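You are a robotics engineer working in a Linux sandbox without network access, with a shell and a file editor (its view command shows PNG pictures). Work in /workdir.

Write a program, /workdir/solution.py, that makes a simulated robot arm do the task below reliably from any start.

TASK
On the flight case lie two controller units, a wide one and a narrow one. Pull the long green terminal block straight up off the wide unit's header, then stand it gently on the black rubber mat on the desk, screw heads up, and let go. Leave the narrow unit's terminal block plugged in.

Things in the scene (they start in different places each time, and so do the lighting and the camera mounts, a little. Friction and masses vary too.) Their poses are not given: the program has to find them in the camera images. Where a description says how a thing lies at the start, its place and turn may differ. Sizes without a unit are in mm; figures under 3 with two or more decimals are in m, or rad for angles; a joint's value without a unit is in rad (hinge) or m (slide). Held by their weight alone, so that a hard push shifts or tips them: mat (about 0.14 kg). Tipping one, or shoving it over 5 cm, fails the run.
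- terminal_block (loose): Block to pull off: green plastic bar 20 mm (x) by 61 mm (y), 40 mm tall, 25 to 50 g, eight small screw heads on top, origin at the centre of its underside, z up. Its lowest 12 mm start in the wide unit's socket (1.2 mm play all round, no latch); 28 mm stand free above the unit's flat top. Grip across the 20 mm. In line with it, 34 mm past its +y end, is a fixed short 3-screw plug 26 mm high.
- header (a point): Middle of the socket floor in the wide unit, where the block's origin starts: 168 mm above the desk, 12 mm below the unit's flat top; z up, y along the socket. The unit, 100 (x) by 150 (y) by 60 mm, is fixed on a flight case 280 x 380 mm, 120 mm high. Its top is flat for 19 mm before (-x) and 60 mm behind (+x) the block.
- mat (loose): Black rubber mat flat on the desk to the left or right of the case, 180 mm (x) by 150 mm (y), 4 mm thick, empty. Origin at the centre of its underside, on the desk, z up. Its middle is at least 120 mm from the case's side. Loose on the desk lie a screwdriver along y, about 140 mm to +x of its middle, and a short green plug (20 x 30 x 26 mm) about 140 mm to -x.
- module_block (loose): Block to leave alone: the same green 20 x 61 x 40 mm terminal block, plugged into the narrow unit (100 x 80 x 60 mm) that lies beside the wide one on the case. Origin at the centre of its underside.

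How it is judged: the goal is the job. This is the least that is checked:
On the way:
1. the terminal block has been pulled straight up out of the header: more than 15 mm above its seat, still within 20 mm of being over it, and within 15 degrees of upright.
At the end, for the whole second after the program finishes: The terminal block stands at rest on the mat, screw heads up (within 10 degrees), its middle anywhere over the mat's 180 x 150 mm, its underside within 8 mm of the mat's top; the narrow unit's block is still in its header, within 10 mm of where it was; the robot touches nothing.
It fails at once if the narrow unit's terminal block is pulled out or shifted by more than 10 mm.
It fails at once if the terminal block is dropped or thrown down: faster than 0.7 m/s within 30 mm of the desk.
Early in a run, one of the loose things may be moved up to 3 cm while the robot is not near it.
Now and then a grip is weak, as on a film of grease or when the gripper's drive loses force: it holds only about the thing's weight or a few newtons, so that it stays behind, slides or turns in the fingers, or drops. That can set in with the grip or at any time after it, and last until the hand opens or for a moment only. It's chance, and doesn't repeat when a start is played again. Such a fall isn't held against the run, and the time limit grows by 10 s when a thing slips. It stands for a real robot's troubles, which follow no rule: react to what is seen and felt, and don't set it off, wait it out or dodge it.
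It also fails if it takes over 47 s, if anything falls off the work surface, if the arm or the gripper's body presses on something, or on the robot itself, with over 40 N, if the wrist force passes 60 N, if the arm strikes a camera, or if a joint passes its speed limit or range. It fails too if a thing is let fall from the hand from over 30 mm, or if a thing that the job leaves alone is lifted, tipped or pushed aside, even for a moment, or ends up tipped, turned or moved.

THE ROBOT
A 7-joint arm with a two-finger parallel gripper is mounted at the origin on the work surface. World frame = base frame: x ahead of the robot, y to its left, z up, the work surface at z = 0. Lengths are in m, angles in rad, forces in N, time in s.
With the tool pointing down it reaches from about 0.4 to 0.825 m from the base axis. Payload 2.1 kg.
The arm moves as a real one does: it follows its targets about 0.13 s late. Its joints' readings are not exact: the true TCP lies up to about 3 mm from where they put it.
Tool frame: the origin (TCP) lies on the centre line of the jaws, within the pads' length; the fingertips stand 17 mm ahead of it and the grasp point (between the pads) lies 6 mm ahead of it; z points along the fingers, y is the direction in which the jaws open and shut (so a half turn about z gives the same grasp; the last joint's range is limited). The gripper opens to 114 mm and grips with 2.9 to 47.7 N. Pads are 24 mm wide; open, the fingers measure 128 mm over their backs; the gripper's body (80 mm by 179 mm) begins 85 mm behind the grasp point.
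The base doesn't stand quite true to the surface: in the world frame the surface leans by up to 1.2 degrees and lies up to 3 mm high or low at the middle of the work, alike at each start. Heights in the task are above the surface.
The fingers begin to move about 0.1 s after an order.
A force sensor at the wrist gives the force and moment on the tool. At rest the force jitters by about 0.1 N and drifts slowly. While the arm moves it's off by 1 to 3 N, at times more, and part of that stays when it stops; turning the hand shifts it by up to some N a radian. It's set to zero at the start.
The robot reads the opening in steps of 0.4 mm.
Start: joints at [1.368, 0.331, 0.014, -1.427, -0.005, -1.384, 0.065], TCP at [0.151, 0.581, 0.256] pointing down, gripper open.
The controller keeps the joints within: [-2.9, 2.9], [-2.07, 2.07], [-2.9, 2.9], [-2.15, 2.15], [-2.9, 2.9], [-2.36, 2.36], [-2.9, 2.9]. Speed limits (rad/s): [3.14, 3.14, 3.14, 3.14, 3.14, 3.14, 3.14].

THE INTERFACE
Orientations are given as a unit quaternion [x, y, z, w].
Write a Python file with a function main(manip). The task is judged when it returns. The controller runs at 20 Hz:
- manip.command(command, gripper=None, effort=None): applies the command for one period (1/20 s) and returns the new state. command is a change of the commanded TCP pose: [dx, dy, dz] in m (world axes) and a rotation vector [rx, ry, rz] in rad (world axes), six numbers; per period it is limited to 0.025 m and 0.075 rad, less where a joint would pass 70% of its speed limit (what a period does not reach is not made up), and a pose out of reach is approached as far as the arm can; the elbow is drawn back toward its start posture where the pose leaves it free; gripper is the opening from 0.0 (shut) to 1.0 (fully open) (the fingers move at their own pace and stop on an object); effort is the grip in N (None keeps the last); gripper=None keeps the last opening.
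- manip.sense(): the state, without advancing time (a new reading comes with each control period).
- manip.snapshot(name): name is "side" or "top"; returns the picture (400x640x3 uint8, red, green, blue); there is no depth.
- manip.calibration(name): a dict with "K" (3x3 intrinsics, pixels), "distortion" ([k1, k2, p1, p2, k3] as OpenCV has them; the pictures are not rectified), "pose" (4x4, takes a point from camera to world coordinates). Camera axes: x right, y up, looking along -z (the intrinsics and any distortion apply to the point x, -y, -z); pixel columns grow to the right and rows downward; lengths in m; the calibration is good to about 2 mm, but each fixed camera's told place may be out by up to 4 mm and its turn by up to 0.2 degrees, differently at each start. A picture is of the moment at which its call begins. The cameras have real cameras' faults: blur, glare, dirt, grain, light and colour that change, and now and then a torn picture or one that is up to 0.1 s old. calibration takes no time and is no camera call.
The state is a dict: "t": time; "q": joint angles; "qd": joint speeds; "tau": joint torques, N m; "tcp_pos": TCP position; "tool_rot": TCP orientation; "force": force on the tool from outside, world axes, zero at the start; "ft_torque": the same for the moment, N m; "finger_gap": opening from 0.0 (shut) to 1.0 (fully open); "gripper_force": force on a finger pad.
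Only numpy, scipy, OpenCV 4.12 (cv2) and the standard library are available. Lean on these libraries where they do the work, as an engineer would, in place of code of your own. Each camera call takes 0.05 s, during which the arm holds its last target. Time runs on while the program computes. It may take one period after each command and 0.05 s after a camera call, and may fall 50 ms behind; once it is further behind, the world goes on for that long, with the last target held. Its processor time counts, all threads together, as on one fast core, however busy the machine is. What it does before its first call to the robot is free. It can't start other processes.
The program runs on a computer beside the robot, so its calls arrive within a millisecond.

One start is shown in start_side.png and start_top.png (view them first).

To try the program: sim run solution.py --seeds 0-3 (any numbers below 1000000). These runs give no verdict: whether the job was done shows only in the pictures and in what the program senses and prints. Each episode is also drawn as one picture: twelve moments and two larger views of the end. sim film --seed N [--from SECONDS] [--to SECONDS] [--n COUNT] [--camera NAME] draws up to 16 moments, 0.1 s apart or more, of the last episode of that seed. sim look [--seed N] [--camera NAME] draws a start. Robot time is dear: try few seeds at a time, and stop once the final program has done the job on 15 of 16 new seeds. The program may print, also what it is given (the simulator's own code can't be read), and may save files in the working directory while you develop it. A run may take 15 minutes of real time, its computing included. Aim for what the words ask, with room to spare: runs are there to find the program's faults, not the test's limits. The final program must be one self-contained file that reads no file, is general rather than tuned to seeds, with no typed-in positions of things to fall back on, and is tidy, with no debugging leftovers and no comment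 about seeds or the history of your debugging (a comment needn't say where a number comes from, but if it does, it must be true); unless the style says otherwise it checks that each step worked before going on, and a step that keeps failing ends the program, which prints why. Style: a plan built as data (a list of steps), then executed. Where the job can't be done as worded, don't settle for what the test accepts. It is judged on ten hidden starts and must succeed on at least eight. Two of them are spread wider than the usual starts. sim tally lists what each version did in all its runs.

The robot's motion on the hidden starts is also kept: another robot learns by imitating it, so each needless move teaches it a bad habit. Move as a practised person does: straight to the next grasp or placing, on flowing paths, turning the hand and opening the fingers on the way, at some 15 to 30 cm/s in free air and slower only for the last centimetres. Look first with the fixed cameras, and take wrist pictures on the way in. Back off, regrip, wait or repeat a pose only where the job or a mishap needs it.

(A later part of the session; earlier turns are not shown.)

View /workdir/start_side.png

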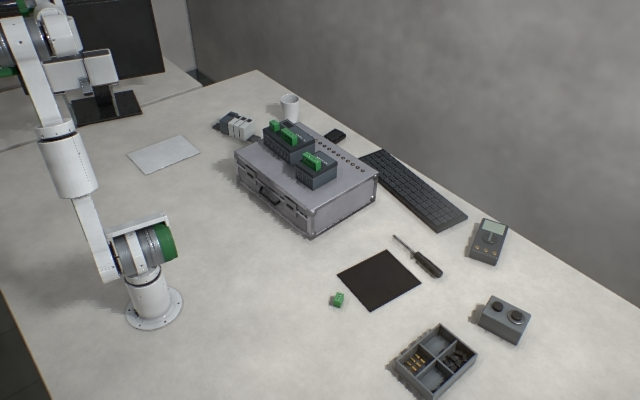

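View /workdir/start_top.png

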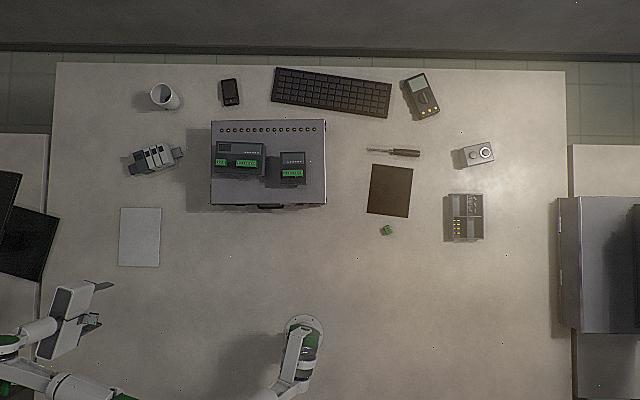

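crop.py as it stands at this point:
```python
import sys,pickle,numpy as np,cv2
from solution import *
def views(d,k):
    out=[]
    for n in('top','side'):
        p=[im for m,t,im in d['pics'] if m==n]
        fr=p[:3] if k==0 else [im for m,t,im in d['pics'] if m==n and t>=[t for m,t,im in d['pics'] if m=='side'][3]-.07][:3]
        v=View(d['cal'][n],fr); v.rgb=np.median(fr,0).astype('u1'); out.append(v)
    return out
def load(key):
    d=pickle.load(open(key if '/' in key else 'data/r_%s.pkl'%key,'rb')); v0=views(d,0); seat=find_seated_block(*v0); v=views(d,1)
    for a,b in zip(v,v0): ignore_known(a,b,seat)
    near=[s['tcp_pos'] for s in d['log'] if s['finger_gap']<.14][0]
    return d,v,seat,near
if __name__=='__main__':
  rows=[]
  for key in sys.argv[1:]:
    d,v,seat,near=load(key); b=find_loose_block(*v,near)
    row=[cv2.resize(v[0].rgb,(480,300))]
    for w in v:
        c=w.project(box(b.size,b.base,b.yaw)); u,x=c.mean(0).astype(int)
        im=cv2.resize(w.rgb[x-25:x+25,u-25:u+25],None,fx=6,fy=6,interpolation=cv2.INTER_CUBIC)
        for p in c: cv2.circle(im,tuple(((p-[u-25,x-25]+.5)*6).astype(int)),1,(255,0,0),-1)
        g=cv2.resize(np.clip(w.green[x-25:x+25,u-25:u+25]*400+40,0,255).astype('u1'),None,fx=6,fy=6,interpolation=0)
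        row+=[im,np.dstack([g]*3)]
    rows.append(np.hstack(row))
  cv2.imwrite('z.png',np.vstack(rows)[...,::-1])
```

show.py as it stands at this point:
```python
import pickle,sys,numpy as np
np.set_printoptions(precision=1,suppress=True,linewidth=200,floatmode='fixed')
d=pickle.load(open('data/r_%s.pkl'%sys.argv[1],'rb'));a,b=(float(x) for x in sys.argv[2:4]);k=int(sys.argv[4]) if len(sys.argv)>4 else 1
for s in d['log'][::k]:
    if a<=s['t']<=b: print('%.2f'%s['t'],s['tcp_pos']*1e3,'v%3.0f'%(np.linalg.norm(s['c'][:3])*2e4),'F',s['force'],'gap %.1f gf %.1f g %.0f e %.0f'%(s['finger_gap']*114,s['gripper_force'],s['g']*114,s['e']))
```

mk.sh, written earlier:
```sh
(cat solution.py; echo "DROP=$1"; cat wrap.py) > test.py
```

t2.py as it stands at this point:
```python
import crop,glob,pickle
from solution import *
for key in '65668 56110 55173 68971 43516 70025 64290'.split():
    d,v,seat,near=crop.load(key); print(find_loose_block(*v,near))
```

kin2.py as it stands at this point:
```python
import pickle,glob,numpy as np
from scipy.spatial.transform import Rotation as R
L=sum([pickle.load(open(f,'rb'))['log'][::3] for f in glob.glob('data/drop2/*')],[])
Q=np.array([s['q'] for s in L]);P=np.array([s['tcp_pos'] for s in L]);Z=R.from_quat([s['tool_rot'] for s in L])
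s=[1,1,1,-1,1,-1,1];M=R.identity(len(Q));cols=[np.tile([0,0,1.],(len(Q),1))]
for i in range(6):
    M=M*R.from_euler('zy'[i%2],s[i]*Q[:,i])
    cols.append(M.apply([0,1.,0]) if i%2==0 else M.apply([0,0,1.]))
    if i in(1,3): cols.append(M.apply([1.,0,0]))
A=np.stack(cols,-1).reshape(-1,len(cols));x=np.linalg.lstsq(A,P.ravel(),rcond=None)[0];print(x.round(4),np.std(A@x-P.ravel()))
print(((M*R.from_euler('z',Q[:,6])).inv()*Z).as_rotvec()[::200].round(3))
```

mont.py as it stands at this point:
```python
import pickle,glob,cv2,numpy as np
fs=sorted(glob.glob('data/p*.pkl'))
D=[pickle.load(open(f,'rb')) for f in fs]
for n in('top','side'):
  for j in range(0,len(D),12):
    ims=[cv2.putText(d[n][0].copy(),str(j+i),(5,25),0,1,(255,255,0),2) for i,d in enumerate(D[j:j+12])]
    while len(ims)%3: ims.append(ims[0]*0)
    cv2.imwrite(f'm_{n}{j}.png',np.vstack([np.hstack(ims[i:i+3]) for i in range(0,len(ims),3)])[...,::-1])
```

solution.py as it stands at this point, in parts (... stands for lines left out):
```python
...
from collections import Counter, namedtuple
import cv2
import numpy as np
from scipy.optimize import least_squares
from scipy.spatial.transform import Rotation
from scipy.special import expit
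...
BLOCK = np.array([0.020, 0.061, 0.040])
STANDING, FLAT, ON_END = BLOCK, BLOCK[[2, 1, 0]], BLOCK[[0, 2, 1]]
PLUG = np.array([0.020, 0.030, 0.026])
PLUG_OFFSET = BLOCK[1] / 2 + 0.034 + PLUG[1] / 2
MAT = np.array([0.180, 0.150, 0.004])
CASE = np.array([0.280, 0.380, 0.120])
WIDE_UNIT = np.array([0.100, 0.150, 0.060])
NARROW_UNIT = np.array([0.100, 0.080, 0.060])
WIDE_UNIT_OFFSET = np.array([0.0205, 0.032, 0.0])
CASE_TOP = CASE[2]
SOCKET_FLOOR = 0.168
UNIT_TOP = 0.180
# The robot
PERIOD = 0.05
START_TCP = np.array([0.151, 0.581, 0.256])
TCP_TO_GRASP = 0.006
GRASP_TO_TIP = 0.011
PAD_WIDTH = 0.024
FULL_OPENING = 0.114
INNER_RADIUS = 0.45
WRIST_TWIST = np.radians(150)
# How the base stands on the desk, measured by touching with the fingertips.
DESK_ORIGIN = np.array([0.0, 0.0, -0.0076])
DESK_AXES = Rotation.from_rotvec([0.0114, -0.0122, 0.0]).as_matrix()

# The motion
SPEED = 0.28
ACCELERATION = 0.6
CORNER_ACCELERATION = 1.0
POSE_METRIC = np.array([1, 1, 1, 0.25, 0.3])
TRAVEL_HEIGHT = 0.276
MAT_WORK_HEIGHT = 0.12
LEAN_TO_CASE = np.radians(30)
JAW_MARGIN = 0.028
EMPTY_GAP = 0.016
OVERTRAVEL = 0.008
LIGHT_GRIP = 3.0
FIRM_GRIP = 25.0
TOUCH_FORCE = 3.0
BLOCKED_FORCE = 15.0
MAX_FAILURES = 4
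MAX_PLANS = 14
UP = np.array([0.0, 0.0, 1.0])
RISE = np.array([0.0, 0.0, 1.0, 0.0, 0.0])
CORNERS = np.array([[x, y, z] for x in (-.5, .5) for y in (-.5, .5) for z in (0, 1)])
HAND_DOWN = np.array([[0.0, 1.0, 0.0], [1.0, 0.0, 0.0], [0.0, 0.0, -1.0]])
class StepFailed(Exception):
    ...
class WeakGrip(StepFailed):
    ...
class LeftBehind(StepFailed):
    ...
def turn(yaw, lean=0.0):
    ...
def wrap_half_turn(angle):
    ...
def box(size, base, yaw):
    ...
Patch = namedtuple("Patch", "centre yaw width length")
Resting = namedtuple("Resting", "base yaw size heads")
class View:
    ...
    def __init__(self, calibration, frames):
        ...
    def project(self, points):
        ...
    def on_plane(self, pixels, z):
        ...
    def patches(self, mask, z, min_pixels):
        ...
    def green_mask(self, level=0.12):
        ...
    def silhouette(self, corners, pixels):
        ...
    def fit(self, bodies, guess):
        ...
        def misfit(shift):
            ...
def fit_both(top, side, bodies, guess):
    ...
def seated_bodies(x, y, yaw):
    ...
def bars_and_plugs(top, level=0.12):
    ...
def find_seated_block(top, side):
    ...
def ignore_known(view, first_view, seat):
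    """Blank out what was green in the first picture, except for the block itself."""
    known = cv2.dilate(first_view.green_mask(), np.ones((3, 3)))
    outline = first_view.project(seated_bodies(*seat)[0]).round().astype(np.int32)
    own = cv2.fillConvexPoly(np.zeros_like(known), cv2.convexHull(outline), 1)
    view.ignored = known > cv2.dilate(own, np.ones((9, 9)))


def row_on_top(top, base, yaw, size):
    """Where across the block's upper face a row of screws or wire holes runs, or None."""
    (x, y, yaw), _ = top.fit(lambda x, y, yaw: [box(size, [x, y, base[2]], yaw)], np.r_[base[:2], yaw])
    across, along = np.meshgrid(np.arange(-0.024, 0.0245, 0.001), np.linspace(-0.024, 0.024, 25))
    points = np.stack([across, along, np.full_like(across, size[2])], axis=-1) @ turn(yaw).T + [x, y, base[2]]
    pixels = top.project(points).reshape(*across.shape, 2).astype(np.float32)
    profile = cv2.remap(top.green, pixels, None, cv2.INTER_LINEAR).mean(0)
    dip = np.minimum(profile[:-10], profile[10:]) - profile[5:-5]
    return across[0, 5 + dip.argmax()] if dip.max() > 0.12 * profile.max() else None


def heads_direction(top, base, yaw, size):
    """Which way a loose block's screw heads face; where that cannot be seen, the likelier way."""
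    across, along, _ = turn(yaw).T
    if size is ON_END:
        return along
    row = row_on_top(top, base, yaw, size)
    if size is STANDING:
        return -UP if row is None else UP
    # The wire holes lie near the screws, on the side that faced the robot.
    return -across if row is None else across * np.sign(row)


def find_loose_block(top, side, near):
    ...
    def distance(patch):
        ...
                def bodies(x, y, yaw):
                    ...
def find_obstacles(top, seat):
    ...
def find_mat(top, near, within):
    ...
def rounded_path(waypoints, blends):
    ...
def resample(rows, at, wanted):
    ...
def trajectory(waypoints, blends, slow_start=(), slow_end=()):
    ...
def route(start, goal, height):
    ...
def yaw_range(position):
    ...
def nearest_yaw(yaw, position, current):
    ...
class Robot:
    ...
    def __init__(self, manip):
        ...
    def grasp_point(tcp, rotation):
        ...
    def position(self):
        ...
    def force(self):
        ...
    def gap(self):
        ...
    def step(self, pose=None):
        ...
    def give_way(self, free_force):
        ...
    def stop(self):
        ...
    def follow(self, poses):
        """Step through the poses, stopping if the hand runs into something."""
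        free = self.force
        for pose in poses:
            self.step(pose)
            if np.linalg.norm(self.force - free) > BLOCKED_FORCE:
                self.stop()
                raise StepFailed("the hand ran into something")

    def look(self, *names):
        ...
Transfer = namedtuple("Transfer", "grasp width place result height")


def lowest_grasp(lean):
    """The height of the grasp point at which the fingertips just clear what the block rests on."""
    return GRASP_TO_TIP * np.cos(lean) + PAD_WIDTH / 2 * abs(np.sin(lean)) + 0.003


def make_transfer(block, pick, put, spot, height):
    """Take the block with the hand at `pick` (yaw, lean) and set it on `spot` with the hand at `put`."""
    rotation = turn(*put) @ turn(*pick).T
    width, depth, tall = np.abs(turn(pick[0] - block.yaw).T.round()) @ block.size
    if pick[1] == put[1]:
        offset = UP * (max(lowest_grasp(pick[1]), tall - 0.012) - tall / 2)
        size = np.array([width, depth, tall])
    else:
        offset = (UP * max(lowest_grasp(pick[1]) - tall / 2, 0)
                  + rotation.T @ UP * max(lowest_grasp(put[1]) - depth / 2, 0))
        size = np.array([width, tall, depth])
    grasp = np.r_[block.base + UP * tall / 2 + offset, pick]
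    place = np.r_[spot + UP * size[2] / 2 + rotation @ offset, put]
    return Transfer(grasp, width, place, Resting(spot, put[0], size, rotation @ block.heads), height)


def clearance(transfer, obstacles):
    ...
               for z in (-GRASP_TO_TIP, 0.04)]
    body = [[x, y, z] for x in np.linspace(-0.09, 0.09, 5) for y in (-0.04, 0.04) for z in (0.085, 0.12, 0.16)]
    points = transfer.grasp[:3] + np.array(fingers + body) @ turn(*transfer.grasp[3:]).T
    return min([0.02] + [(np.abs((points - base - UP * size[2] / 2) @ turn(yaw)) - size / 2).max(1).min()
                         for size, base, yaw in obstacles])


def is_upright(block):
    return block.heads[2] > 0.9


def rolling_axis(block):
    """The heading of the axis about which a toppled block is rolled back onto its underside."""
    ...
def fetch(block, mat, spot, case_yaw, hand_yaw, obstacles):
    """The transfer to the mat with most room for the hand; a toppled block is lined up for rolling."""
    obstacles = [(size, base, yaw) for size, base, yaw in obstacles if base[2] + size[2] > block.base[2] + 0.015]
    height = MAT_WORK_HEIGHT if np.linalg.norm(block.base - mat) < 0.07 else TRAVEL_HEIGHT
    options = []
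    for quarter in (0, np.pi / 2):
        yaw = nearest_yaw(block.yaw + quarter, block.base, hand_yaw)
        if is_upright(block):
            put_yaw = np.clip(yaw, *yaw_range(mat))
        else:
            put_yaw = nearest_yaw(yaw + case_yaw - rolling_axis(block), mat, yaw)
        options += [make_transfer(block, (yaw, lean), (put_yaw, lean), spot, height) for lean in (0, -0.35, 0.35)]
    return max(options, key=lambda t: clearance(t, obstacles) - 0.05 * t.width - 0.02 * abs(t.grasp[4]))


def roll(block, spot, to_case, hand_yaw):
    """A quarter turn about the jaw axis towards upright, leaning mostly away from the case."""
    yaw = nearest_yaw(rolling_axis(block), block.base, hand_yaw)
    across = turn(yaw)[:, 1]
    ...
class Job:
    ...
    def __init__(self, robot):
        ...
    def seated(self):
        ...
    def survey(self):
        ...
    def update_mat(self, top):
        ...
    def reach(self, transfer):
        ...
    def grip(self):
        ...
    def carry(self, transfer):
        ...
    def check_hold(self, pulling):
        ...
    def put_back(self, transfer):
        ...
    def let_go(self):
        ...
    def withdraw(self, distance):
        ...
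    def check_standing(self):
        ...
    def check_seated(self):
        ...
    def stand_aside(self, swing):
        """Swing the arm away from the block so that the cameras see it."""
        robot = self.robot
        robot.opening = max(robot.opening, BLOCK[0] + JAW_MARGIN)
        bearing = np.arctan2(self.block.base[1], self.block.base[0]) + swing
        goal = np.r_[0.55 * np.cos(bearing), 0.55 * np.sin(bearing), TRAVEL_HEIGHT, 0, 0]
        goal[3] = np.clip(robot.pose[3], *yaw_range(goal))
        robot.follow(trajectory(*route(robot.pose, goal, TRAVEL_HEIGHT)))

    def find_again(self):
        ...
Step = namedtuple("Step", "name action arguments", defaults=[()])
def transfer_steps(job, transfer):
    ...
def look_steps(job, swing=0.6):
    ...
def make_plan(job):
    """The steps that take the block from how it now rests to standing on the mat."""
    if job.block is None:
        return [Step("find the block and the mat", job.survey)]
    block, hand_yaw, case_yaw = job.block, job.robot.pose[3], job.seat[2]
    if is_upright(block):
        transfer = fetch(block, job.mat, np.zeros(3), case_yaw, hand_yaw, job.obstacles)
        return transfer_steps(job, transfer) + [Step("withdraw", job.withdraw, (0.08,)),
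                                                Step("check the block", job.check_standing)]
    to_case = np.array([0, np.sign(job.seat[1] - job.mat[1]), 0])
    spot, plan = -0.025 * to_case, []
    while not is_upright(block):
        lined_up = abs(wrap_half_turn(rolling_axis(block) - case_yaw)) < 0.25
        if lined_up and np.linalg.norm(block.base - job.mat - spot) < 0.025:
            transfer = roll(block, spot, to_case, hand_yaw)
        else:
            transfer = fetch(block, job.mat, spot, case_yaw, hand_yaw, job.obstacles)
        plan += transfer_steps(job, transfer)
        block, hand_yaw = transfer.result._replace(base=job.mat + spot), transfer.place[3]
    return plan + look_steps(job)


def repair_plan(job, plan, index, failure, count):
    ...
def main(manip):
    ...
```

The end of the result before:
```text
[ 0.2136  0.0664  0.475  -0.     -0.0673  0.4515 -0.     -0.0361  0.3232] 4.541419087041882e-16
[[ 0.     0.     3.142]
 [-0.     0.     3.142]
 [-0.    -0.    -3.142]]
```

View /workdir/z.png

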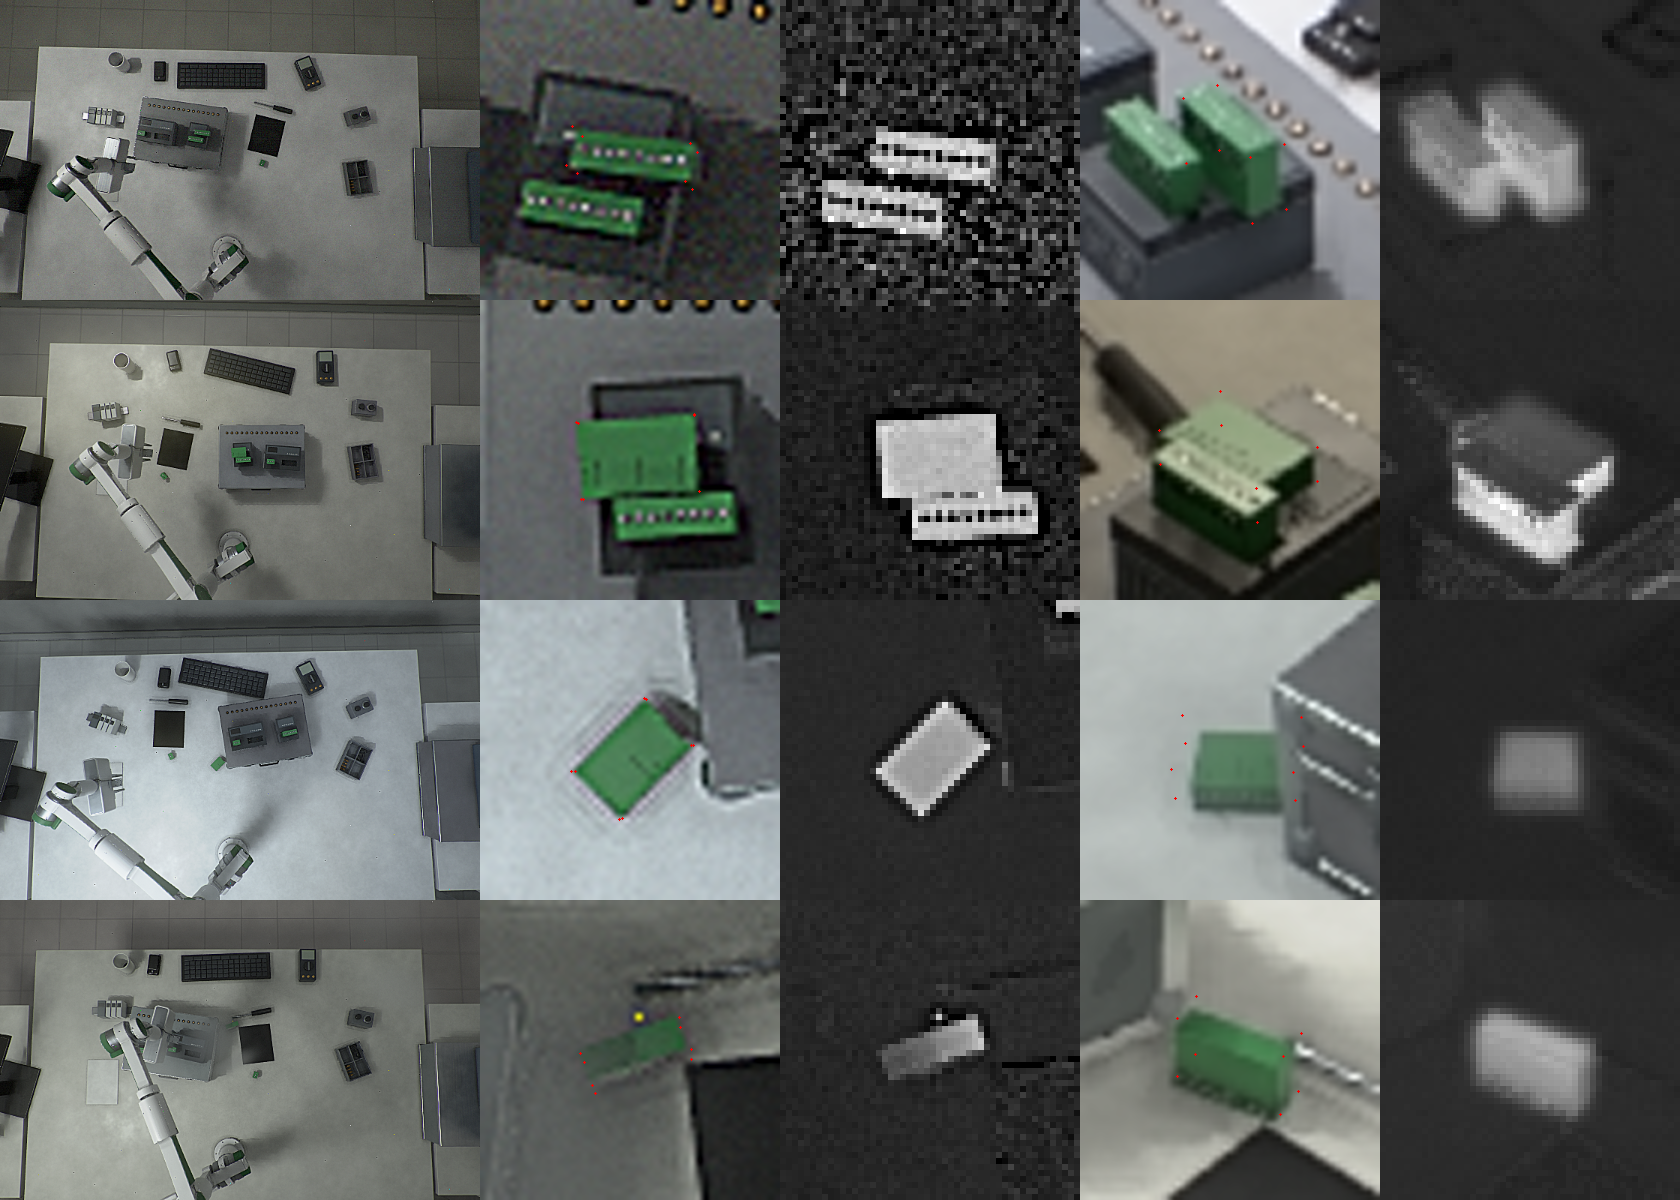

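```bash
cd /workdir; python3 - <<'E'
h=open('solution.py').read()
def rep(a,b):
    global h
    assert a in h,a
    h=h.replace(a,b,1)
rep('''    across, along = np.meshgrid(np.arange(-0.024, 0.0245, 0.001), np.linspace(-0.024, 0.024, 25))
''','''    half = round(size[0] / 2 * 1000) + 1
    across, along = np.meshgrid(np.arange(-half, half + 1) / 1000, np.linspace(-0.024, 0.024, 25))
''')
rep("WRIST_TWIST =","SHOULDER = np.array([0.0, 0.0, 0.214])\nGRASP_TO_WRIST = 0.329\nWRIST_REACH = (0.455, 0.90)\nWRIST_TWIST =")
rep('''def is_upright''','''def within_reach(pose):
    wrist = pose[:3] + GRASP_TO_WRIST * turn(*pose[3:])[:, 2]
    return WRIST_REACH[0] < np.linalg.norm(wrist - SHOULDER) < WRIST_REACH[1]


def is_upright''')
rep('''spot, height) for lean in (0, -0.35, 0.35)]
    return max(options, key=lambda t: clearance(t, obstacles) - 0.05 * t.width - 0.02 * abs(t.grasp[4]))
''','''spot, height)
                    for lean in (0, -0.25, 0.25, -0.5, 0.5)]

    def merit(transfer):
        reachable = within_reach(transfer.grasp) and within_reach(transfer.place + np.r_[mat, 0, 0])
        return reachable, clearance(transfer, obstacles) - 0.05 * transfer.width - 0.02 * abs(transfer.grasp[4])

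    return max(options, key=merit)
''')
rep('''    spot, plan = -0.025 * to_case, []
''','''    # The hand needs room to lean: keep off the case and towards the middle of the arm's reach.
    spot = np.array([np.clip(MID_REACH - job.mat[0], -0.02, 0.02), 0, 0]) - 0.025 * to_case
    plan = []
''')
rep("INNER_RADIUS = 0.45\n","INNER_RADIUS = 0.45\nMID_REACH = 0.55\n")
rep("np.r_[0.55 * np.cos(bearing), 0.55 * np.sin(bearing),","np.r_[MID_REACH * np.cos(bearing), MID_REACH * np.sin(bearing),")
rep('''        free = self.force
        for pose in poses:
            self.step(pose)
            if np.linalg.norm(self.force - free) > BLOCKED_FORCE:''','''        limit = np.linalg.norm(self.force) + BLOCKED_FORCE
        for pose in poses:
            self.step(pose)
            if np.linalg.norm(self.force) > limit:''')
open('solution.py','w').write(h)
E
cat > t2.py <<'E'
import crop,glob,pickle,re
import solution
from solution import *
src=open('solution.py').read()
f=src[src.index('def row_on_top'):src.index('def heads_direction')].replace("    return across","    print('   dip %.2f at %.3f'%(dip.max()/profile.max(),across[0,5+dip.argmax()]))\n    return across")
exec(f,solution.__dict__)
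np.set_printoptions(precision=3,suppress=True,linewidth=200)
if __name__=='__main__':
  for key in ['data/drop1/r_%s.pkl'%k for k in '65668 56110 55173 68971 43516 70025 64290'.split()]+sorted(glob.glob('data/drop2/*')):
    d,v,seat,near=crop.load(key); print(key,*find_loose_block(*v,near))
  print('seated')
  for f in sorted(glob.glob('data/p*.pkl')):
    d=pickle.load(open(f,'rb')); v=[View(d[n+'_cal'],d[n][:3]) for n in('top','side')]
    s=find_seated_block(*v); solution.row_on_top(v[0],np.r_[s[:2],.168],s[2],STANDING); print(s,find_mat(v[0],s,(.3,.85)),len(find_obstacles(v[0],s)))
E
python3 t2.py
```

```text
   dip 0.09 at -0.001
data/drop1/r_65668.pkl [ 0.585 -0.014  0.004] 0.42505517385576663 [0.02  0.061 0.04 ] [-0. -0. -1.]
   dip 0.71 at 0.010
data/drop1/r_56110.pkl [0.412 0.119 0.004] 0.40996046940757536 [0.04  0.061 0.02 ] [0.917 0.399 0.   ]
   dip 0.99 at 0.000
data/drop1/r_55173.pkl [ 0.461 -0.018  0.18 ] -0.06563211860923257 [0.02  0.061 0.04 ] [0. 0. 1.]
   dip 0.56 at 0.009
data/drop1/r_68971.pkl [0.684 0.125 0.004] 0.6367024495273927 [0.04  0.061 0.02 ] [0.804 0.595 0.   ]
   dip 0.90 at 0.010
data/drop1/r_43516.pkl [ 0.434 -0.353  0.18 ] -0.36858192578889026 [0.04  0.061 0.02 ] [ 0.933 -0.36  -0.   ]
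   dip 0.64 at 0.011
data/drop1/r_70025.pkl [0.561 0.316 0.18 ] 0.17616790453926523 [0.04  0.061 0.02 ] [0.985 0.175 0.   ]
data/drop1/r_64290.pkl [ 0.42  -0.263  0.12 ] -0.2867869286666891 [0.02  0.04  0.061] [0.283 0.959 0.   ]
   dip 0.85 at -0.001
data/drop2/r_38236.pkl [0.542 0.111 0.18 ] -0.12217921121404096 [0.02  0.061 0.04 ] [0. 0. 1.]
   dip 0.02 at 0.007
data/drop2/r_55173.pkl [ 0.446 -0.019  0.18 ] 0.09560581521952871 [0.04  0.061 0.02 ] [-0.995 -0.095 -0.   ]
   dip 0.01 at -0.006
data/drop2/r_56110.pkl [0.417 0.071 0.004] 0.7763513234799158 [0.04  0.061 0.02 ] [-0.713 -0.701 -0.   ]
   dip 0.09 at -0.002
data/drop2/r_65668.pkl [ 0.595 -0.015  0.004] 0.34544948684979304 [0.02  0.061 0.04 ] [-0. -0. -1.]
seated
   dip 0.86 at 0.000
[ 0.458  0.144 -0.225] [ 0.511 -0.128  0.004] 5
   dip 0.96 at -0.001
[ 0.539  0.245 -0.154] [ 0.508 -0.246  0.004] 5
   dip 0.90 at -0.001
[ 0.528  0.355 -0.061] [ 0.533 -0.1    0.004] 5
   dip 0.94 at 0.000
[ 0.385 -0.363 -0.115] [0.517 0.16  0.004] 5
   dip 0.90 at -0.001
[ 0.489 -0.257 -0.074] [0.528 0.329 0.004] 5
   dip 0.83 at -0.001
[ 0.533 -0.315  0.1  ] [0.565 0.212 0.004] 5
   dip 0.78 at -0.001
[ 0.611  0.171 -0.163] [ 0.596 -0.353  0.004] 5
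   dip 0.91 at -0.001
[ 0.551  0.002 -0.088] [ 0.519 -0.292  0.004] 5
   dip 0.91 at 0.000
[ 0.427 -0.315  0.029] [0.481 0.253 0.004] 5
   dip 0.82 at -0.001
[ 0.533 -0.038 -0.204] [0.598 0.331 0.004] 5
   dip 0.96 at 0.000
[ 0.596 -0.158 -0.196] [0.583 0.211 0.004] 5
   dip 0.89 at 0.000
[ 0.513 -0.107  0.171] [0.591 0.307 0.004] 5
   dip 1.13 at 0.000
[ 0.404 -0.233 -0.054] [0.457 0.293 0.004] 5
   dip 0.76 at -0.001
[ 0.525  0.282 -0.148] [ 0.556 -0.179  0.004] 5
   dip 0.91 at 0.000
[ 0.468  0.175 -0.098] [ 0.439 -0.314  0.004] 5
   dip 1.07 at 0.000
[ 0.409 -0.347 -0.068] [0.521 0.214 0.004] 5
   dip 0.98 at -0.001
[ 0.527  0.331 -0.012] [ 0.596 -0.129  0.004] 5
   dip 1.10 at 0.000
[ 0.408 -0.398 -0.129] [0.478 0.133 0.004] 5
   dip 0.93 at -0.001
[0.572 0.116 0.144] [ 0.616 -0.226  0.004] 5
   dip 0.93 at -0.001
[ 0.511 -0.241  0.053] [0.558 0.082 0.004] 5
```

```bash
cd /workdir; sed -i 's/dip.max() > 0.12 \*/dip.max() > 0.3 */' solution.py
cat > ends.py <<'E'
import sys,glob,cv2,numpy as np,re
n=max(int(re.search(r'film_(\d+)_',f).group(1)) for f in glob.glob('pics/film_*_*.png'))
fs=sorted(glob.glob(f'pics/film_{n}_*.png'),key=lambda f:int(f[:-4].split('_')[-1]))
out=[]
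for f in fs:
    im=cv2.imread(f); a=np.hstack([im[760:1000,110:490],im[790:1030,760:1060]]); a=cv2.resize(a,None,fx=1.4,fy=1.4,interpolation=cv2.INTER_CUBIC)
    out.append(cv2.putText(a,f[:-4].split('_')[-1],(5,25),0,1,(0,255,255),2))
if len(out)%2: out.append(out[0]*0)
cv2.imwrite('ends.png',np.vstack([np.hstack(out[i:i+2]) for i in range(0,len(out),2)]))
E
sh mk.sh "(10,50,0)"; sim run test.py --seeds 0,1,4,5,6,7 | grep -v -e printed -e drawn; python3 ends.py
```

View /workdir/ends.png

```text
seed 0: ran (18.14 s, 0.19 s of it while the program computed)
  peaks (forces smoothed over 0.04 s; joint_speed as a share of its limit): {'wrist_N': 4.59, 'joint_speed': 0.21}
    injected drop at step 32 [ 0.498 -0.078  0.259]
    Step 'carry the block and set it down' failed: the block slipped out of the fingers.
    Step 'find the block' failed: the block is not in sight.
    Step 'find the block' failed: the block is not in sight.
    Step 'find the block' failed: the block is not in sight.
    Step 'find the block' failed: the block is not in sight.
    Giving up: this step keeps failing.
    key 65668 t 16.8 maxF [2.9 3.  4.5] minGF 0.0 |q|max [1.37 0.33 0.37 1.8  0.11 1.4  2.18] light steps 5
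seed 1: ran (28.19 s, 0.39 s of it while the program computed)
  peaks (forces smoothed over 0.04 s; joint_speed as a share of its limit): {'wrist_N': 8.23, 'joint_speed': 0.33}
    injected drop at step 30 [0.552 0.102 0.284]
    Step 'carry the block and set it down' failed: the block slipped out of the fingers.
      t 8.5 block [0.417 0.071 0.004] 0.7763513234799158 [0.04  0.061 0.02 ] [-0.713 -0.701 -0.   ] mat [0.591 0.307 0.004]
          [ 0.417  0.071  0.021 -0.794 -0.25 ] 0.061 [-0.02   0.025  0.017  0.171 -0.25 ]
          [0.571 0.332 0.023 0.171 0.524] 0.061 [-0.021  0.033  0.02   0.171 -1.047]
    The terminal block stands on the mat.
    key 56110 t 26.9 maxF [7.2 4.3 9.5] minGF 0.0 |q|max [1.37 1.13 0.42 1.98 0.62 1.93 1.98] light steps 23
seed 4: ran (26.43 s, 0.38 s of it while the program computed)
  peaks (forces smoothed over 0.04 s; joint_speed as a share of its limit): {'wrist_N': 11.67, 'joint_speed': 0.39}
    injected drop at step 22 [0.462 0.067 0.283]
    Step 'carry the block and set it down' failed: the block slipped out of the fingers.
      t 6.9 block [0.589 0.142 0.12 ] -0.262903990358784 [0.04  0.061 0.02 ] [-0.966  0.26   0.   ] mat [ 0.438 -0.314  0.004]
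          [ 0.589  0.142  0.134 -1.834  0.   ] 0.061 [ 0.02  -0.025  0.014 -3.238  0.   ]
          [ 0.458 -0.339  0.023 -3.238  0.524] 0.061 [ 0.019 -0.033  0.02  -3.238 -1.047]
    The terminal block stands on the mat.
    key 68971 t 25.1 maxF [ 5.8  4.5 13. ] minGF 0.0 |q|max [1.37 1.   0.37 1.97 0.56 1.94 1.81] light steps 21
seed 5: ran (28.07 s, 0.38 s of it while the program computed)
  peaks (forces smoothed over 0.04 s; joint_speed as a share of its limit): {'wrist_N': 10.88, 'joint_speed': 0.37}
    injected drop at step 14 [ 0.406 -0.345  0.254]
    Step 'carry the block and set it down' failed: the block slipped out of the fingers.
      t 8.1 block [ 0.423 -0.353  0.18 ] -0.01654180268096206 [0.04  0.061 0.02 ] [ 1.    -0.017 -0.   ] mat [0.521 0.214 0.004]
          [ 0.423 -0.353  0.194 -0.017  0.   ] 0.04 [ 0.02   0.025  0.014 -1.638  0.   ]
          [ 0.541  0.239  0.023 -3.209 -0.524] 0.061 [ 0.021  0.034  0.02  -3.209  1.047]
    The terminal block stands on the mat.
    key 43516 t 26.8 maxF [ 3.7  4.  12.2] minGF 0.0 |q|max [1.37 1.05 0.56 1.86 0.74 1.95 2.68] light steps 15
seed 6: ran (16.46 s, 0.16 s of it while the program computed)
  peaks (forces smoothed over 0.04 s; joint_speed as a share of its limit): {'wrist_N': 6.32, 'joint_speed': 0.22}
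    injected drop at step 12 [0.523 0.326 0.248]
    Step 'carry the block and set it down' failed: the block slipped out of the fingers.
    Step 'carry the block and set it down' failed: the grip gave way.
    The terminal block stands on the mat.
    key 70025 t 15.1 maxF [3.5 2.8 8.8] minGF 0.0 |q|max [1.37 0.55 0.16 1.65 0.09 1.43 1.78] light steps 15
seed 7: ran (27.2 s, 0.35 s of it while the program computed)
  peaks (forces smoothed over 0.04 s; joint_speed as a share of its limit): {'wrist_N': 18.56, 'joint_speed': 0.44}
    injected drop at step 21 [ 0.419 -0.313  0.278]
    Step 'carry the block and set it down' failed: the block slipped out of the fingers.
      t 8.7 block [ 0.452 -0.274  0.12 ] -1.562704760986165 [0.04  0.061 0.02 ] [-0.008  1.     0.   ] mat [0.478 0.133 0.004]
          [ 0.452 -0.274  0.134  0.008  0.   ] 0.061 [ 0.02   0.025  0.014 -0.127  0.   ]
          [ 0.498  0.158  0.023 -0.127 -1.047] 0.061 [ 0.019  0.016  0.02  -0.127  0.524]
    The terminal block stands on the mat.
    key 64290 t 25.9 maxF [11.5  3.4 16.1] minGF 0.0 |q|max [1.37 0.91 0.56 2.   0.78 1.67 2.3 ] light steps 17
6 run
```

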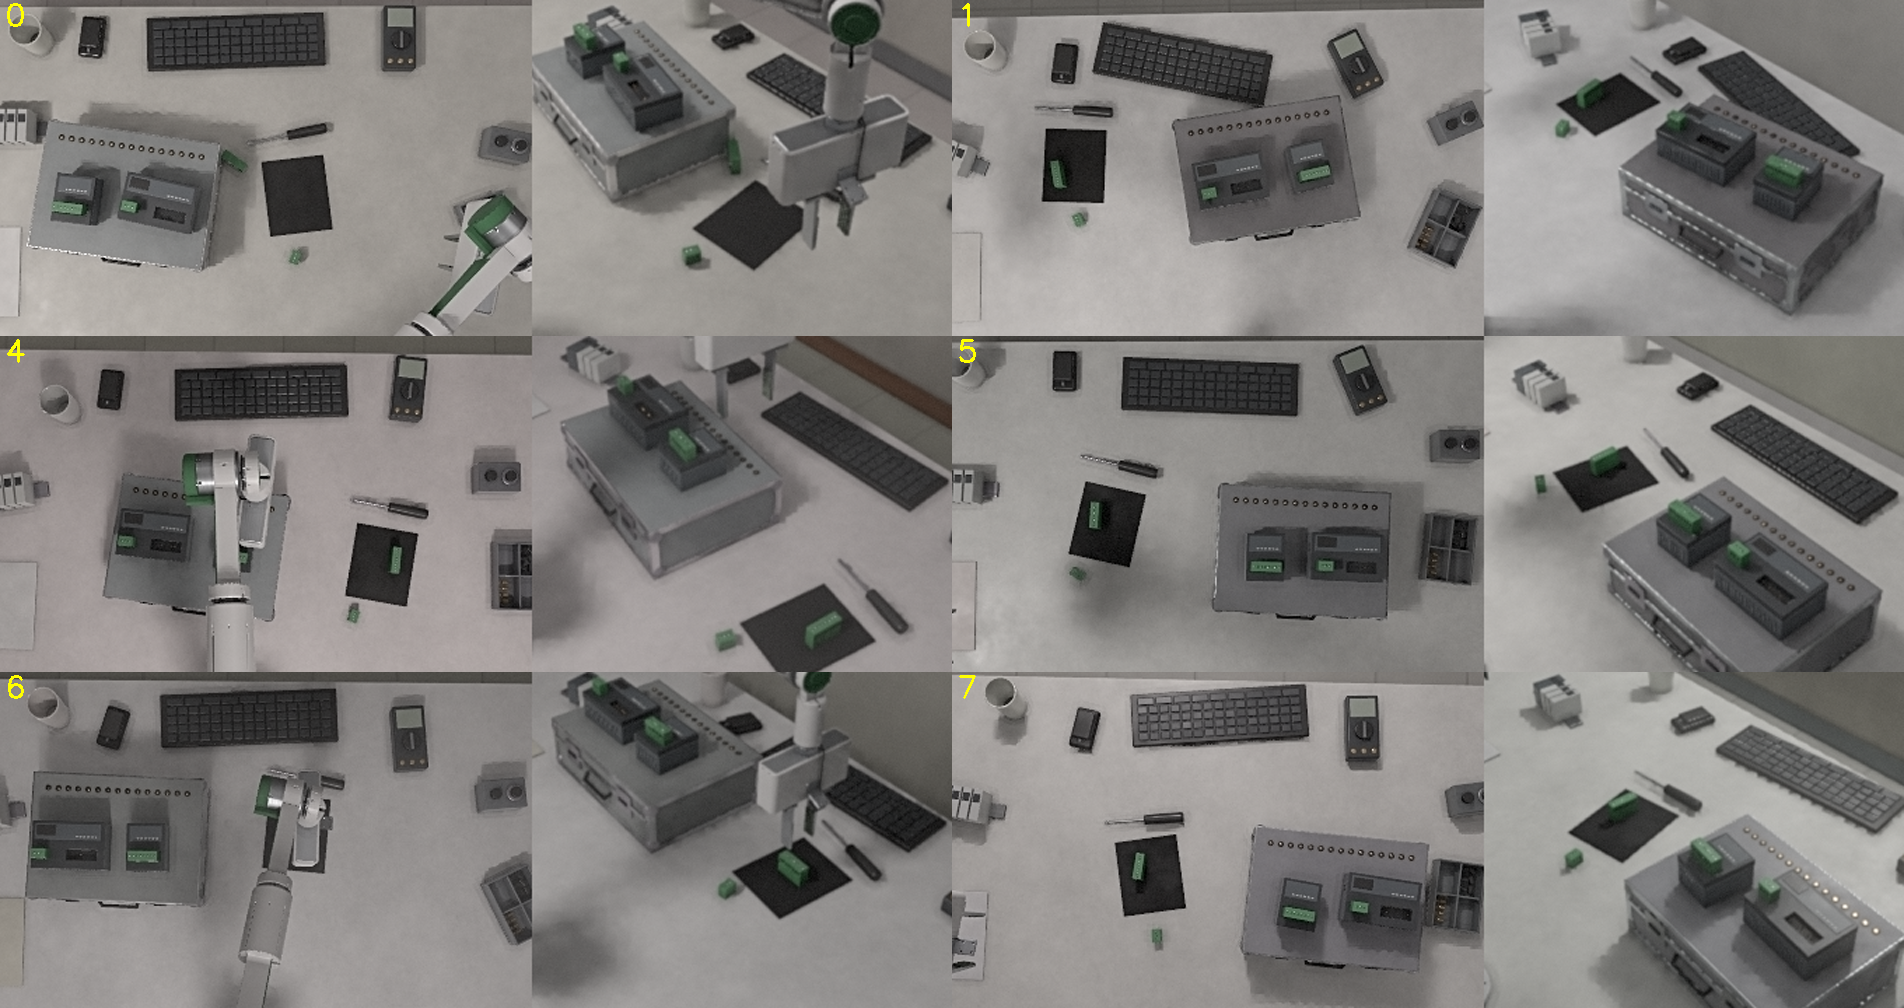

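```bash
cd /workdir; mkdir -p data/drop3; cp data/r_{65668,56110,68971,43516,70025,64290}.pkl data/drop3; python3 show.py 70025 3.3 9 2; python3 show.py 64290 0 30 | awk -F'F ' '{s=$2; gsub(/[\[\]]/," ",s); split(s,a," "); if (a[1]^2+a[2]^2+a[3]^2>45) print}'; python3 - <<'E'
import crop,cv2,numpy as np
from solution import *
d,v,seat,near=crop.load('data/drop3/r_65668.pkl')
for l in(.12,.07,.05): print(l,list(v[0].patches(v[0].green_mask(l),.12,20)))
row=[]
for w in v:
    u,x=w.project([.6,.02,.02])[0].astype(int)
    row+=[cv2.resize(w.rgb[x-25:x+25,u-25:u+25],None,fx=8,fy=8,interpolation=cv2.INTER_CUBIC),np.dstack([cv2.resize(np.clip(w.green[x-25:x+25,u-25:u+25]*400+40,0,255).astype('u1'),None,fx=8,fy=8,interpolation=0)]*3)]
cv2.imwrite('z.png',np.hstack(row)[...,::-1])
E
```

View /workdir/z.png

```text
3.35 [524.3 328.4 203.9] v 13 F [-0.0  0.2  2.3] gap 19.8 gf 25.0 g 0 e 25
3.45 [524.4 328.4 203.9] v 43 F [-0.1 -0.2  4.5] gap 19.8 gf 25.0 g 0 e 25
3.55 [524.1 328.4 204.2] v 60 F [ 0.6 -0.2 -1.1] gap 19.8 gf 25.0 g 0 e 25
3.65 [523.7 327.2 207.5] v 62 F [ 1.6  1.0 -1.9] gap 19.8 gf 25.0 g 0 e 25
3.75 [523.5 327.0 214.8] v105 F [ 1.9  0.7 -1.5] gap 19.8 gf 25.0 g 0 e 25
3.85 [519.9 324.7 224.4] v166 F [-1.4  0.4 -1.9] gap 19.8 gf 25.0 g 0 e 25
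3.95 [523.2 326.7 239.5] v172 F [ 2.5  1.4 -1.3] gap 19.8 gf 25.0 g 0 e 25
4.05 [522.3 325.1 256.1] v200 F [-1.5  1.7  0.4] gap 22.1 gf 0.0 g 0 e 25
4.15 [524.2 313.1 269.5] v259 F [ 0.8  1.4 -0.8] gap 19.4 gf 0.0 g 0 e 25
4.25 [528.9 292.4 279.9] v 17 F [1.0 1.1 0.4] gap 8.0 gf 0.0 g 48 e 25
4.35 [534.0 270.3 284.7] v 75 F [1.1 0.7 0.8] gap 5.7 gf 0.0 g 48 e 25
4.45 [526.7 272.6 283.7] v135 F [1.0 0.0 0.1] gap 17.5 gf 0.0 g 48 e 25
4.55 [518.0 284.5 282.6] v195 F [-0.4  1.0  0.0] gap 30.8 gf 0.0 g 48 e 25
4.65 [504.3 293.1 282.4] v255 F [-0.2 -0.9  0.9] gap 43.8 gf 0.0 g 48 e 25
4.75 [485.6 307.3 282.5] v280 F [ 0.6 -0.5  0.9] gap 47.6 gf 0.0 g 48 e 25
4.85 [463.9 323.8 282.7] v280 F [ 0.4  0.4 -0.3] gap 47.9 gf 0.0 g 48 e 25
4.95 [441.3 340.6 282.8] v280 F [-0.3  0.7  0.1] gap 47.9 gf 0.0 g 48 e 25
5.05 [418.7 357.3 282.9] v280 F [-0.4 -0.4  0.9] gap 47.9 gf 0.0 g 48 e 25
5.15 [396.1 374.0 282.9] v280 F [ 1.3  0.4 -0.8] gap 47.9 gf 0.0 g 48 e 25
5.25 [373.5 390.6 283.0] v280 F [-1.0  0.2 -1.7] gap 47.9 gf 0.0 g 48 e 25
5.35 [350.9 407.2 283.0] v280 F [ 1.8  0.1 -1.7] gap 47.9 gf 0.0 g 48 e 25
5.45 [328.4 423.8 283.0] v280 F [ 1.5 -0.1  0.1] gap 47.9 gf 0.0 g 48 e 25
5.55 [305.8 440.5 283.0] v276 F [ 0.7 -0.6  3.3] gap 47.9 gf 0.0 g 48 e 25
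5.65 [283.4 456.6 283.0] v219 F [0.0 1.6 0.8] gap 47.9 gf 0.0 g 48 e 25
5.75 [261.5 470.5 282.9] v159 F [-2.8  1.0  0.9] gap 47.9 gf 0.0 g 48 e 25
5.85 [246.7 480.6 282.8] v 99 F [-1.2 -0.1 -0.0] gap 47.9 gf 0.0 g 48 e 25
5.95 [237.1 487.8 282.9] v 35 F [-0.2  1.1  0.6] gap 47.9 gf 0.0 g 48 e 25
6.40 [234.9 491.8 282.4] v 17 F [-0.6  0.3 -0.1] gap 47.9 gf 0.0 g 48 e 25
6.50 [235.2 491.9 282.4] v 75 F [-0.8  0.5 -0.3] gap 47.9 gf 0.0 g 48 e 25
6.60 [236.4 490.9 282.4] v135 F [-1.3 -0.3 -0.6] gap 47.9 gf 0.0 g 48 e 25
6.70 [246.2 485.3 282.5] v195 F [-0.8  1.4 -1.0] gap 47.9 gf 0.0 g 48 e 25
6.80 [261.5 476.7 282.6] v255 F [0.4 0.6 1.6] gap 47.9 gf 0.0 g 48 e 25
6.90 [281.6 465.5 282.8] v280 F [-0.6 -1.6  0.1] gap 47.9 gf 0.0 g 48 e 25
7.00 [305.3 452.3 282.9] v280 F [-1.5 -0.2  0.5] gap 47.9 gf 0.0 g 48 e 25
7.10 [329.7 438.4 283.1] v280 F [-1.2  1.4  0.9] gap 47.9 gf 0.0 g 48 e 25
7.20 [354.1 424.5 283.2] v280 F [ 1.0 -0.0 -1.0] gap 47.9 gf 0.0 g 48 e 25
7.30 [378.5 410.6 283.3] v280 F [0.2 0.7 2.8] gap 47.9 gf 0.0 g 48 e 25
7.40 [402.8 396.8 283.5] v280 F [0.5 1.6 1.9] gap 47.9 gf 0.0 g 48 e 25
7.50 [427.1 383.0 283.6] v280 F [ 0.1 -0.9 -1.5] gap 47.9 gf 0.0 g 48 e 25
7.60 [451.5 369.2 283.6] v280 F [-1.2 -0.7 -0.6] gap 47.9 gf 0.0 g 48 e 25
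7.70 [475.8 355.5 281.8] v244 F [0.7 1.0 1.5] gap 47.9 gf 0.0 g 48 e 25
7.80 [498.4 341.2 275.7] v195 F [ 0.6 -0.4  0.6] gap 47.9 gf 0.0 g 48 e 25
7.90 [514.3 331.5 264.8] v190 F [-0.0 -0.8  0.5] gap 47.9 gf 0.0 g 48 e 25
8.00 [523.3 329.1 250.8] v146 F [ 0.7 -0.4 -0.7] gap 47.9 gf 0.0 g 48 e 25
8.10 [525.6 327.6 235.3] v 86 F [-0.8 -1.4 -0.7] gap 47.9 gf 0.0 g 48 e 25
8.20 [525.3 328.0 223.8] v 60 F [-0.3 -0.1 -0.0] gap 47.9 gf 0.0 g 48 e 25
8.30 [524.7 328.6 216.2] v 60 F [-0.6 -0.3 -0.8] gap 47.9 gf 0.0 g 48 e 25
8.40 [524.4 328.8 209.9] v 21 F [-0.3  0.6 -0.4] gap 47.9 gf 0.0 g 48 e 25
8.50 [524.1 328.7 205.8] v  0 F [-0.3  0.4 -0.2] gap 47.9 gf 0.0 g 0 e 3
8.75 [524.3 328.5 204.3] v  0 F [-0.2  0.3  0.5] gap 26.6 gf 0.0 g 0 e 3
8.85 [524.3 328.4 204.2] v  0 F [-0.3  0.3  0.9] gap 20.2 gf 3.0 g 0 e 3
8.95 [524.3 328.4 204.2] v 18 F [-0.5  0.5  3.3] gap 19.8 gf 25.0 g 0 e 25
15.62 [493.4 159.9  24.1] v 20 F [-0.4  0.3  8.5] gap 61.3 gf 25.0 g 0 e 25
15.67 [493.4 159.9  24.1] v 48 F [ 0.2  0.3 11.5] gap 61.3 gf 25.0 g 0 e 25
15.72 [493.4 159.9  24.1] v  0 F [0.4 0.3 9.8] gap 61.3 gf 25.0 g 89 e 25
15.77 [493.4 159.9  24.1] v  0 F [0.4 0.3 8.9] gap 61.3 gf 25.0 g 89 e 25
22.67 [495.6 145.7  24.2] v  0 F [-0.5 -1.7  7.6] gap 60.9 gf 26.0 g 89 e 25
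22.77 [492.3 146.1  23.8] v  0 F [-5.6 -2.2  9.2] gap 69.3 gf 4.7 g 89 e 25
22.82 [489.8 146.5  23.8] v  0 F [-9.9 -2.4 14.1] gap 75.7 gf 6.8 g 89 e 25
22.87 [488.3 147.2  23.8] v 17 F [-11.5  -1.7  16.1] gap 82.2 gf 7.9 g 89 e 25
22.92 [488.1 148.0  23.8] v 43 F [-10.0  -2.4  14.0] gap 86.4 gf 6.9 g 89 e 25
22.97 [489.4 148.2  24.0] v 75 F [-4.5  0.2  6.1] gap 87.9 gf 2.9 g 89 e 25
0.12 [Patch(centre=array([0.58189158, 0.37687729, 0.12      ]), yaw=np.float64(-1.0152535096882274), width=np.float64(0.01911897690900339), length=np.float64(0.07531757766613066)), Patch(centre=array([0.4898267, 0.513582 , 0.12     ]), yaw=np.float64(-0.7619522735250657), width=np.float64(0.04342365667016052), length=np.float64(0.12662159268515075)), Patch(centre=array([0.00779129, 0.19054518, 0.12      ]), yaw=np.float64(-1.1811969378622025), width=np.float64(0.02156248524687259), length=np.float64(0.20960025343170618)), Patch(centre=array([-0.03758616, -0.0708284 ,  0.12      ]), yaw=np.float64(0.5260040302817717), width=np.float64(0.020062543812957117), length=np.float64(0.04527033007846339)), Patch(centre=array([-0.13879915,  0.11933477,  0.12      ]), yaw=np.float64(-0.7390358138962014), width=np.float64(0.025129579686126162), length=np.float64(0.03387123803155362))]
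0.07 [Patch(centre=array([0.58108237, 0.37483241, 0.12      ]), yaw=np.float64(-0.9757449413024271), width=np.float64(0.026405389748198168), length=np.float64(0.07898973330749699)), Patch(centre=array([0.57279554, 0.00079422, 0.12      ]), yaw=np.float64(-0.7570230974649936), width=np.float64(0.01285265521947704), length=np.float64(0.027522979329323738)), Patch(centre=array([0.49098393, 0.51392164, 0.12      ]), yaw=np.float64(-0.7625335527260755), width=np.float64(0.046581109876530205), length=np.float64(0.13007929514068298)), Patch(centre=array([0.00939669, 0.19119569, 0.12      ]), yaw=np.float64(-1.1813170972714706), width=np.float64(0.02491213375960724), length=np.float64(0.2152803191740127)), Patch(centre=array([-0.03694192, -0.0716401 ,  0.12      ]), yaw=np.float64(0.5316545332606828), width=np.float64(0.02218377025746004), length=np.float64(0.047989050043437856)), Patch(centre=array([-0.13798674,  0.11993892,  0.12      ]), yaw=np.float64(-0.6220253724926321), width=np.float64(0.028362606376229834), length=np.float64(0.03666147326087247))]
0.05 [Patch(centre=array([ 0.90041281, -0.3564741 ,  0.12      ]), yaw=np.float64(0.021856878863200535), width=np.float64(0.03393012451967814), length=np.float64(0.04762471246234086)), Patch(centre=array([0.58042873, 0.37406072, 0.12      ]), yaw=np.float64(-0.9827447873453445), width=np.float64(0.028330048069859767), length=np.float64(0.08158859282861473)), Patch(centre=array([ 0.55951575, -0.86263242,  0.12      ]), yaw=np.float64(1.5605446820685347), width=np.float64(0.003074844605422053), length=np.float64(0.11589587338055912)), Patch(centre=array([0.57789517, 0.00869282, 0.12      ]), yaw=np.float64(-0.657356646684871), width=np.float64(0.01496611089925895), length=np.float64(0.05212157059401072)), Patch(centre=array([0.53770719, 0.85871104, 0.12      ]), yaw=np.float64(1.5655641561249434), width=np.float64(0.005324322624821781), length=np.float64(0.044194604538820244)), Patch(centre=array([0.49176057, 0.51446071, 0.12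      ]), yaw=np.float64(-0.7792701923801113), width=np.float64(0.04860055616465092), length=np.float64(0.13266584613952712)), Patch(centre=array([0.49635466, 0.95729528, 0.12      ]), yaw=np.float64(1.336547979072067), width=np.float64(0.0059835586444768486), length=np.float64(0.11400995532587771)), Patch(centre=array([0.45428324, 0.85896807, 0.12      ]), yaw=np.float64(1.5647039266975105), width=np.float64(0.005089568210350561), length=np.float64(0.08833642410996839)), Patch(centre=array([0.3187869 , 0.93746388, 0.12      ]), yaw=np.float64(1.4213221155699332), width=np.float64(0.02556135116874533), length=np.float64(0.04658115762271824)), Patch(centre=array([0.04283215, 0.85932743, 0.12      ]), yaw=np.float64(1.56294456987884), width=np.float64(0.006942689534120405), length=np.float64(0.3943055342188978)), Patch(centre=array([0.00919604, 0.19107734, 0.12      ]), yaw=np.float64(-1.1820871535066755), width=np.float64(0.02645598552724377), length=np.float64(0.2168675541725029)), Patch(centre=array([-0.03677566, -0.86143202,  0.12      ]), yaw=np.float64(1.5686915171734999), width=np.float64(0.00425279256002682), length=np.float64(0.20207210383230573)), Patch(centre=array([-0.03653698, -0.07128939,  0.12      ]), yaw=np.float64(0.5836754028190576), width=np.float64(0.023604366243537494), length=np.float64(0.05005296221724406)), Patch(centre=array([-0.13750278,  0.1197201 ,  0.12      ]), yaw=np.float64(-0.6297050802052322), width=np.float64(0.028695951881963278), length=np.float64(0.03856475548080056))]
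```

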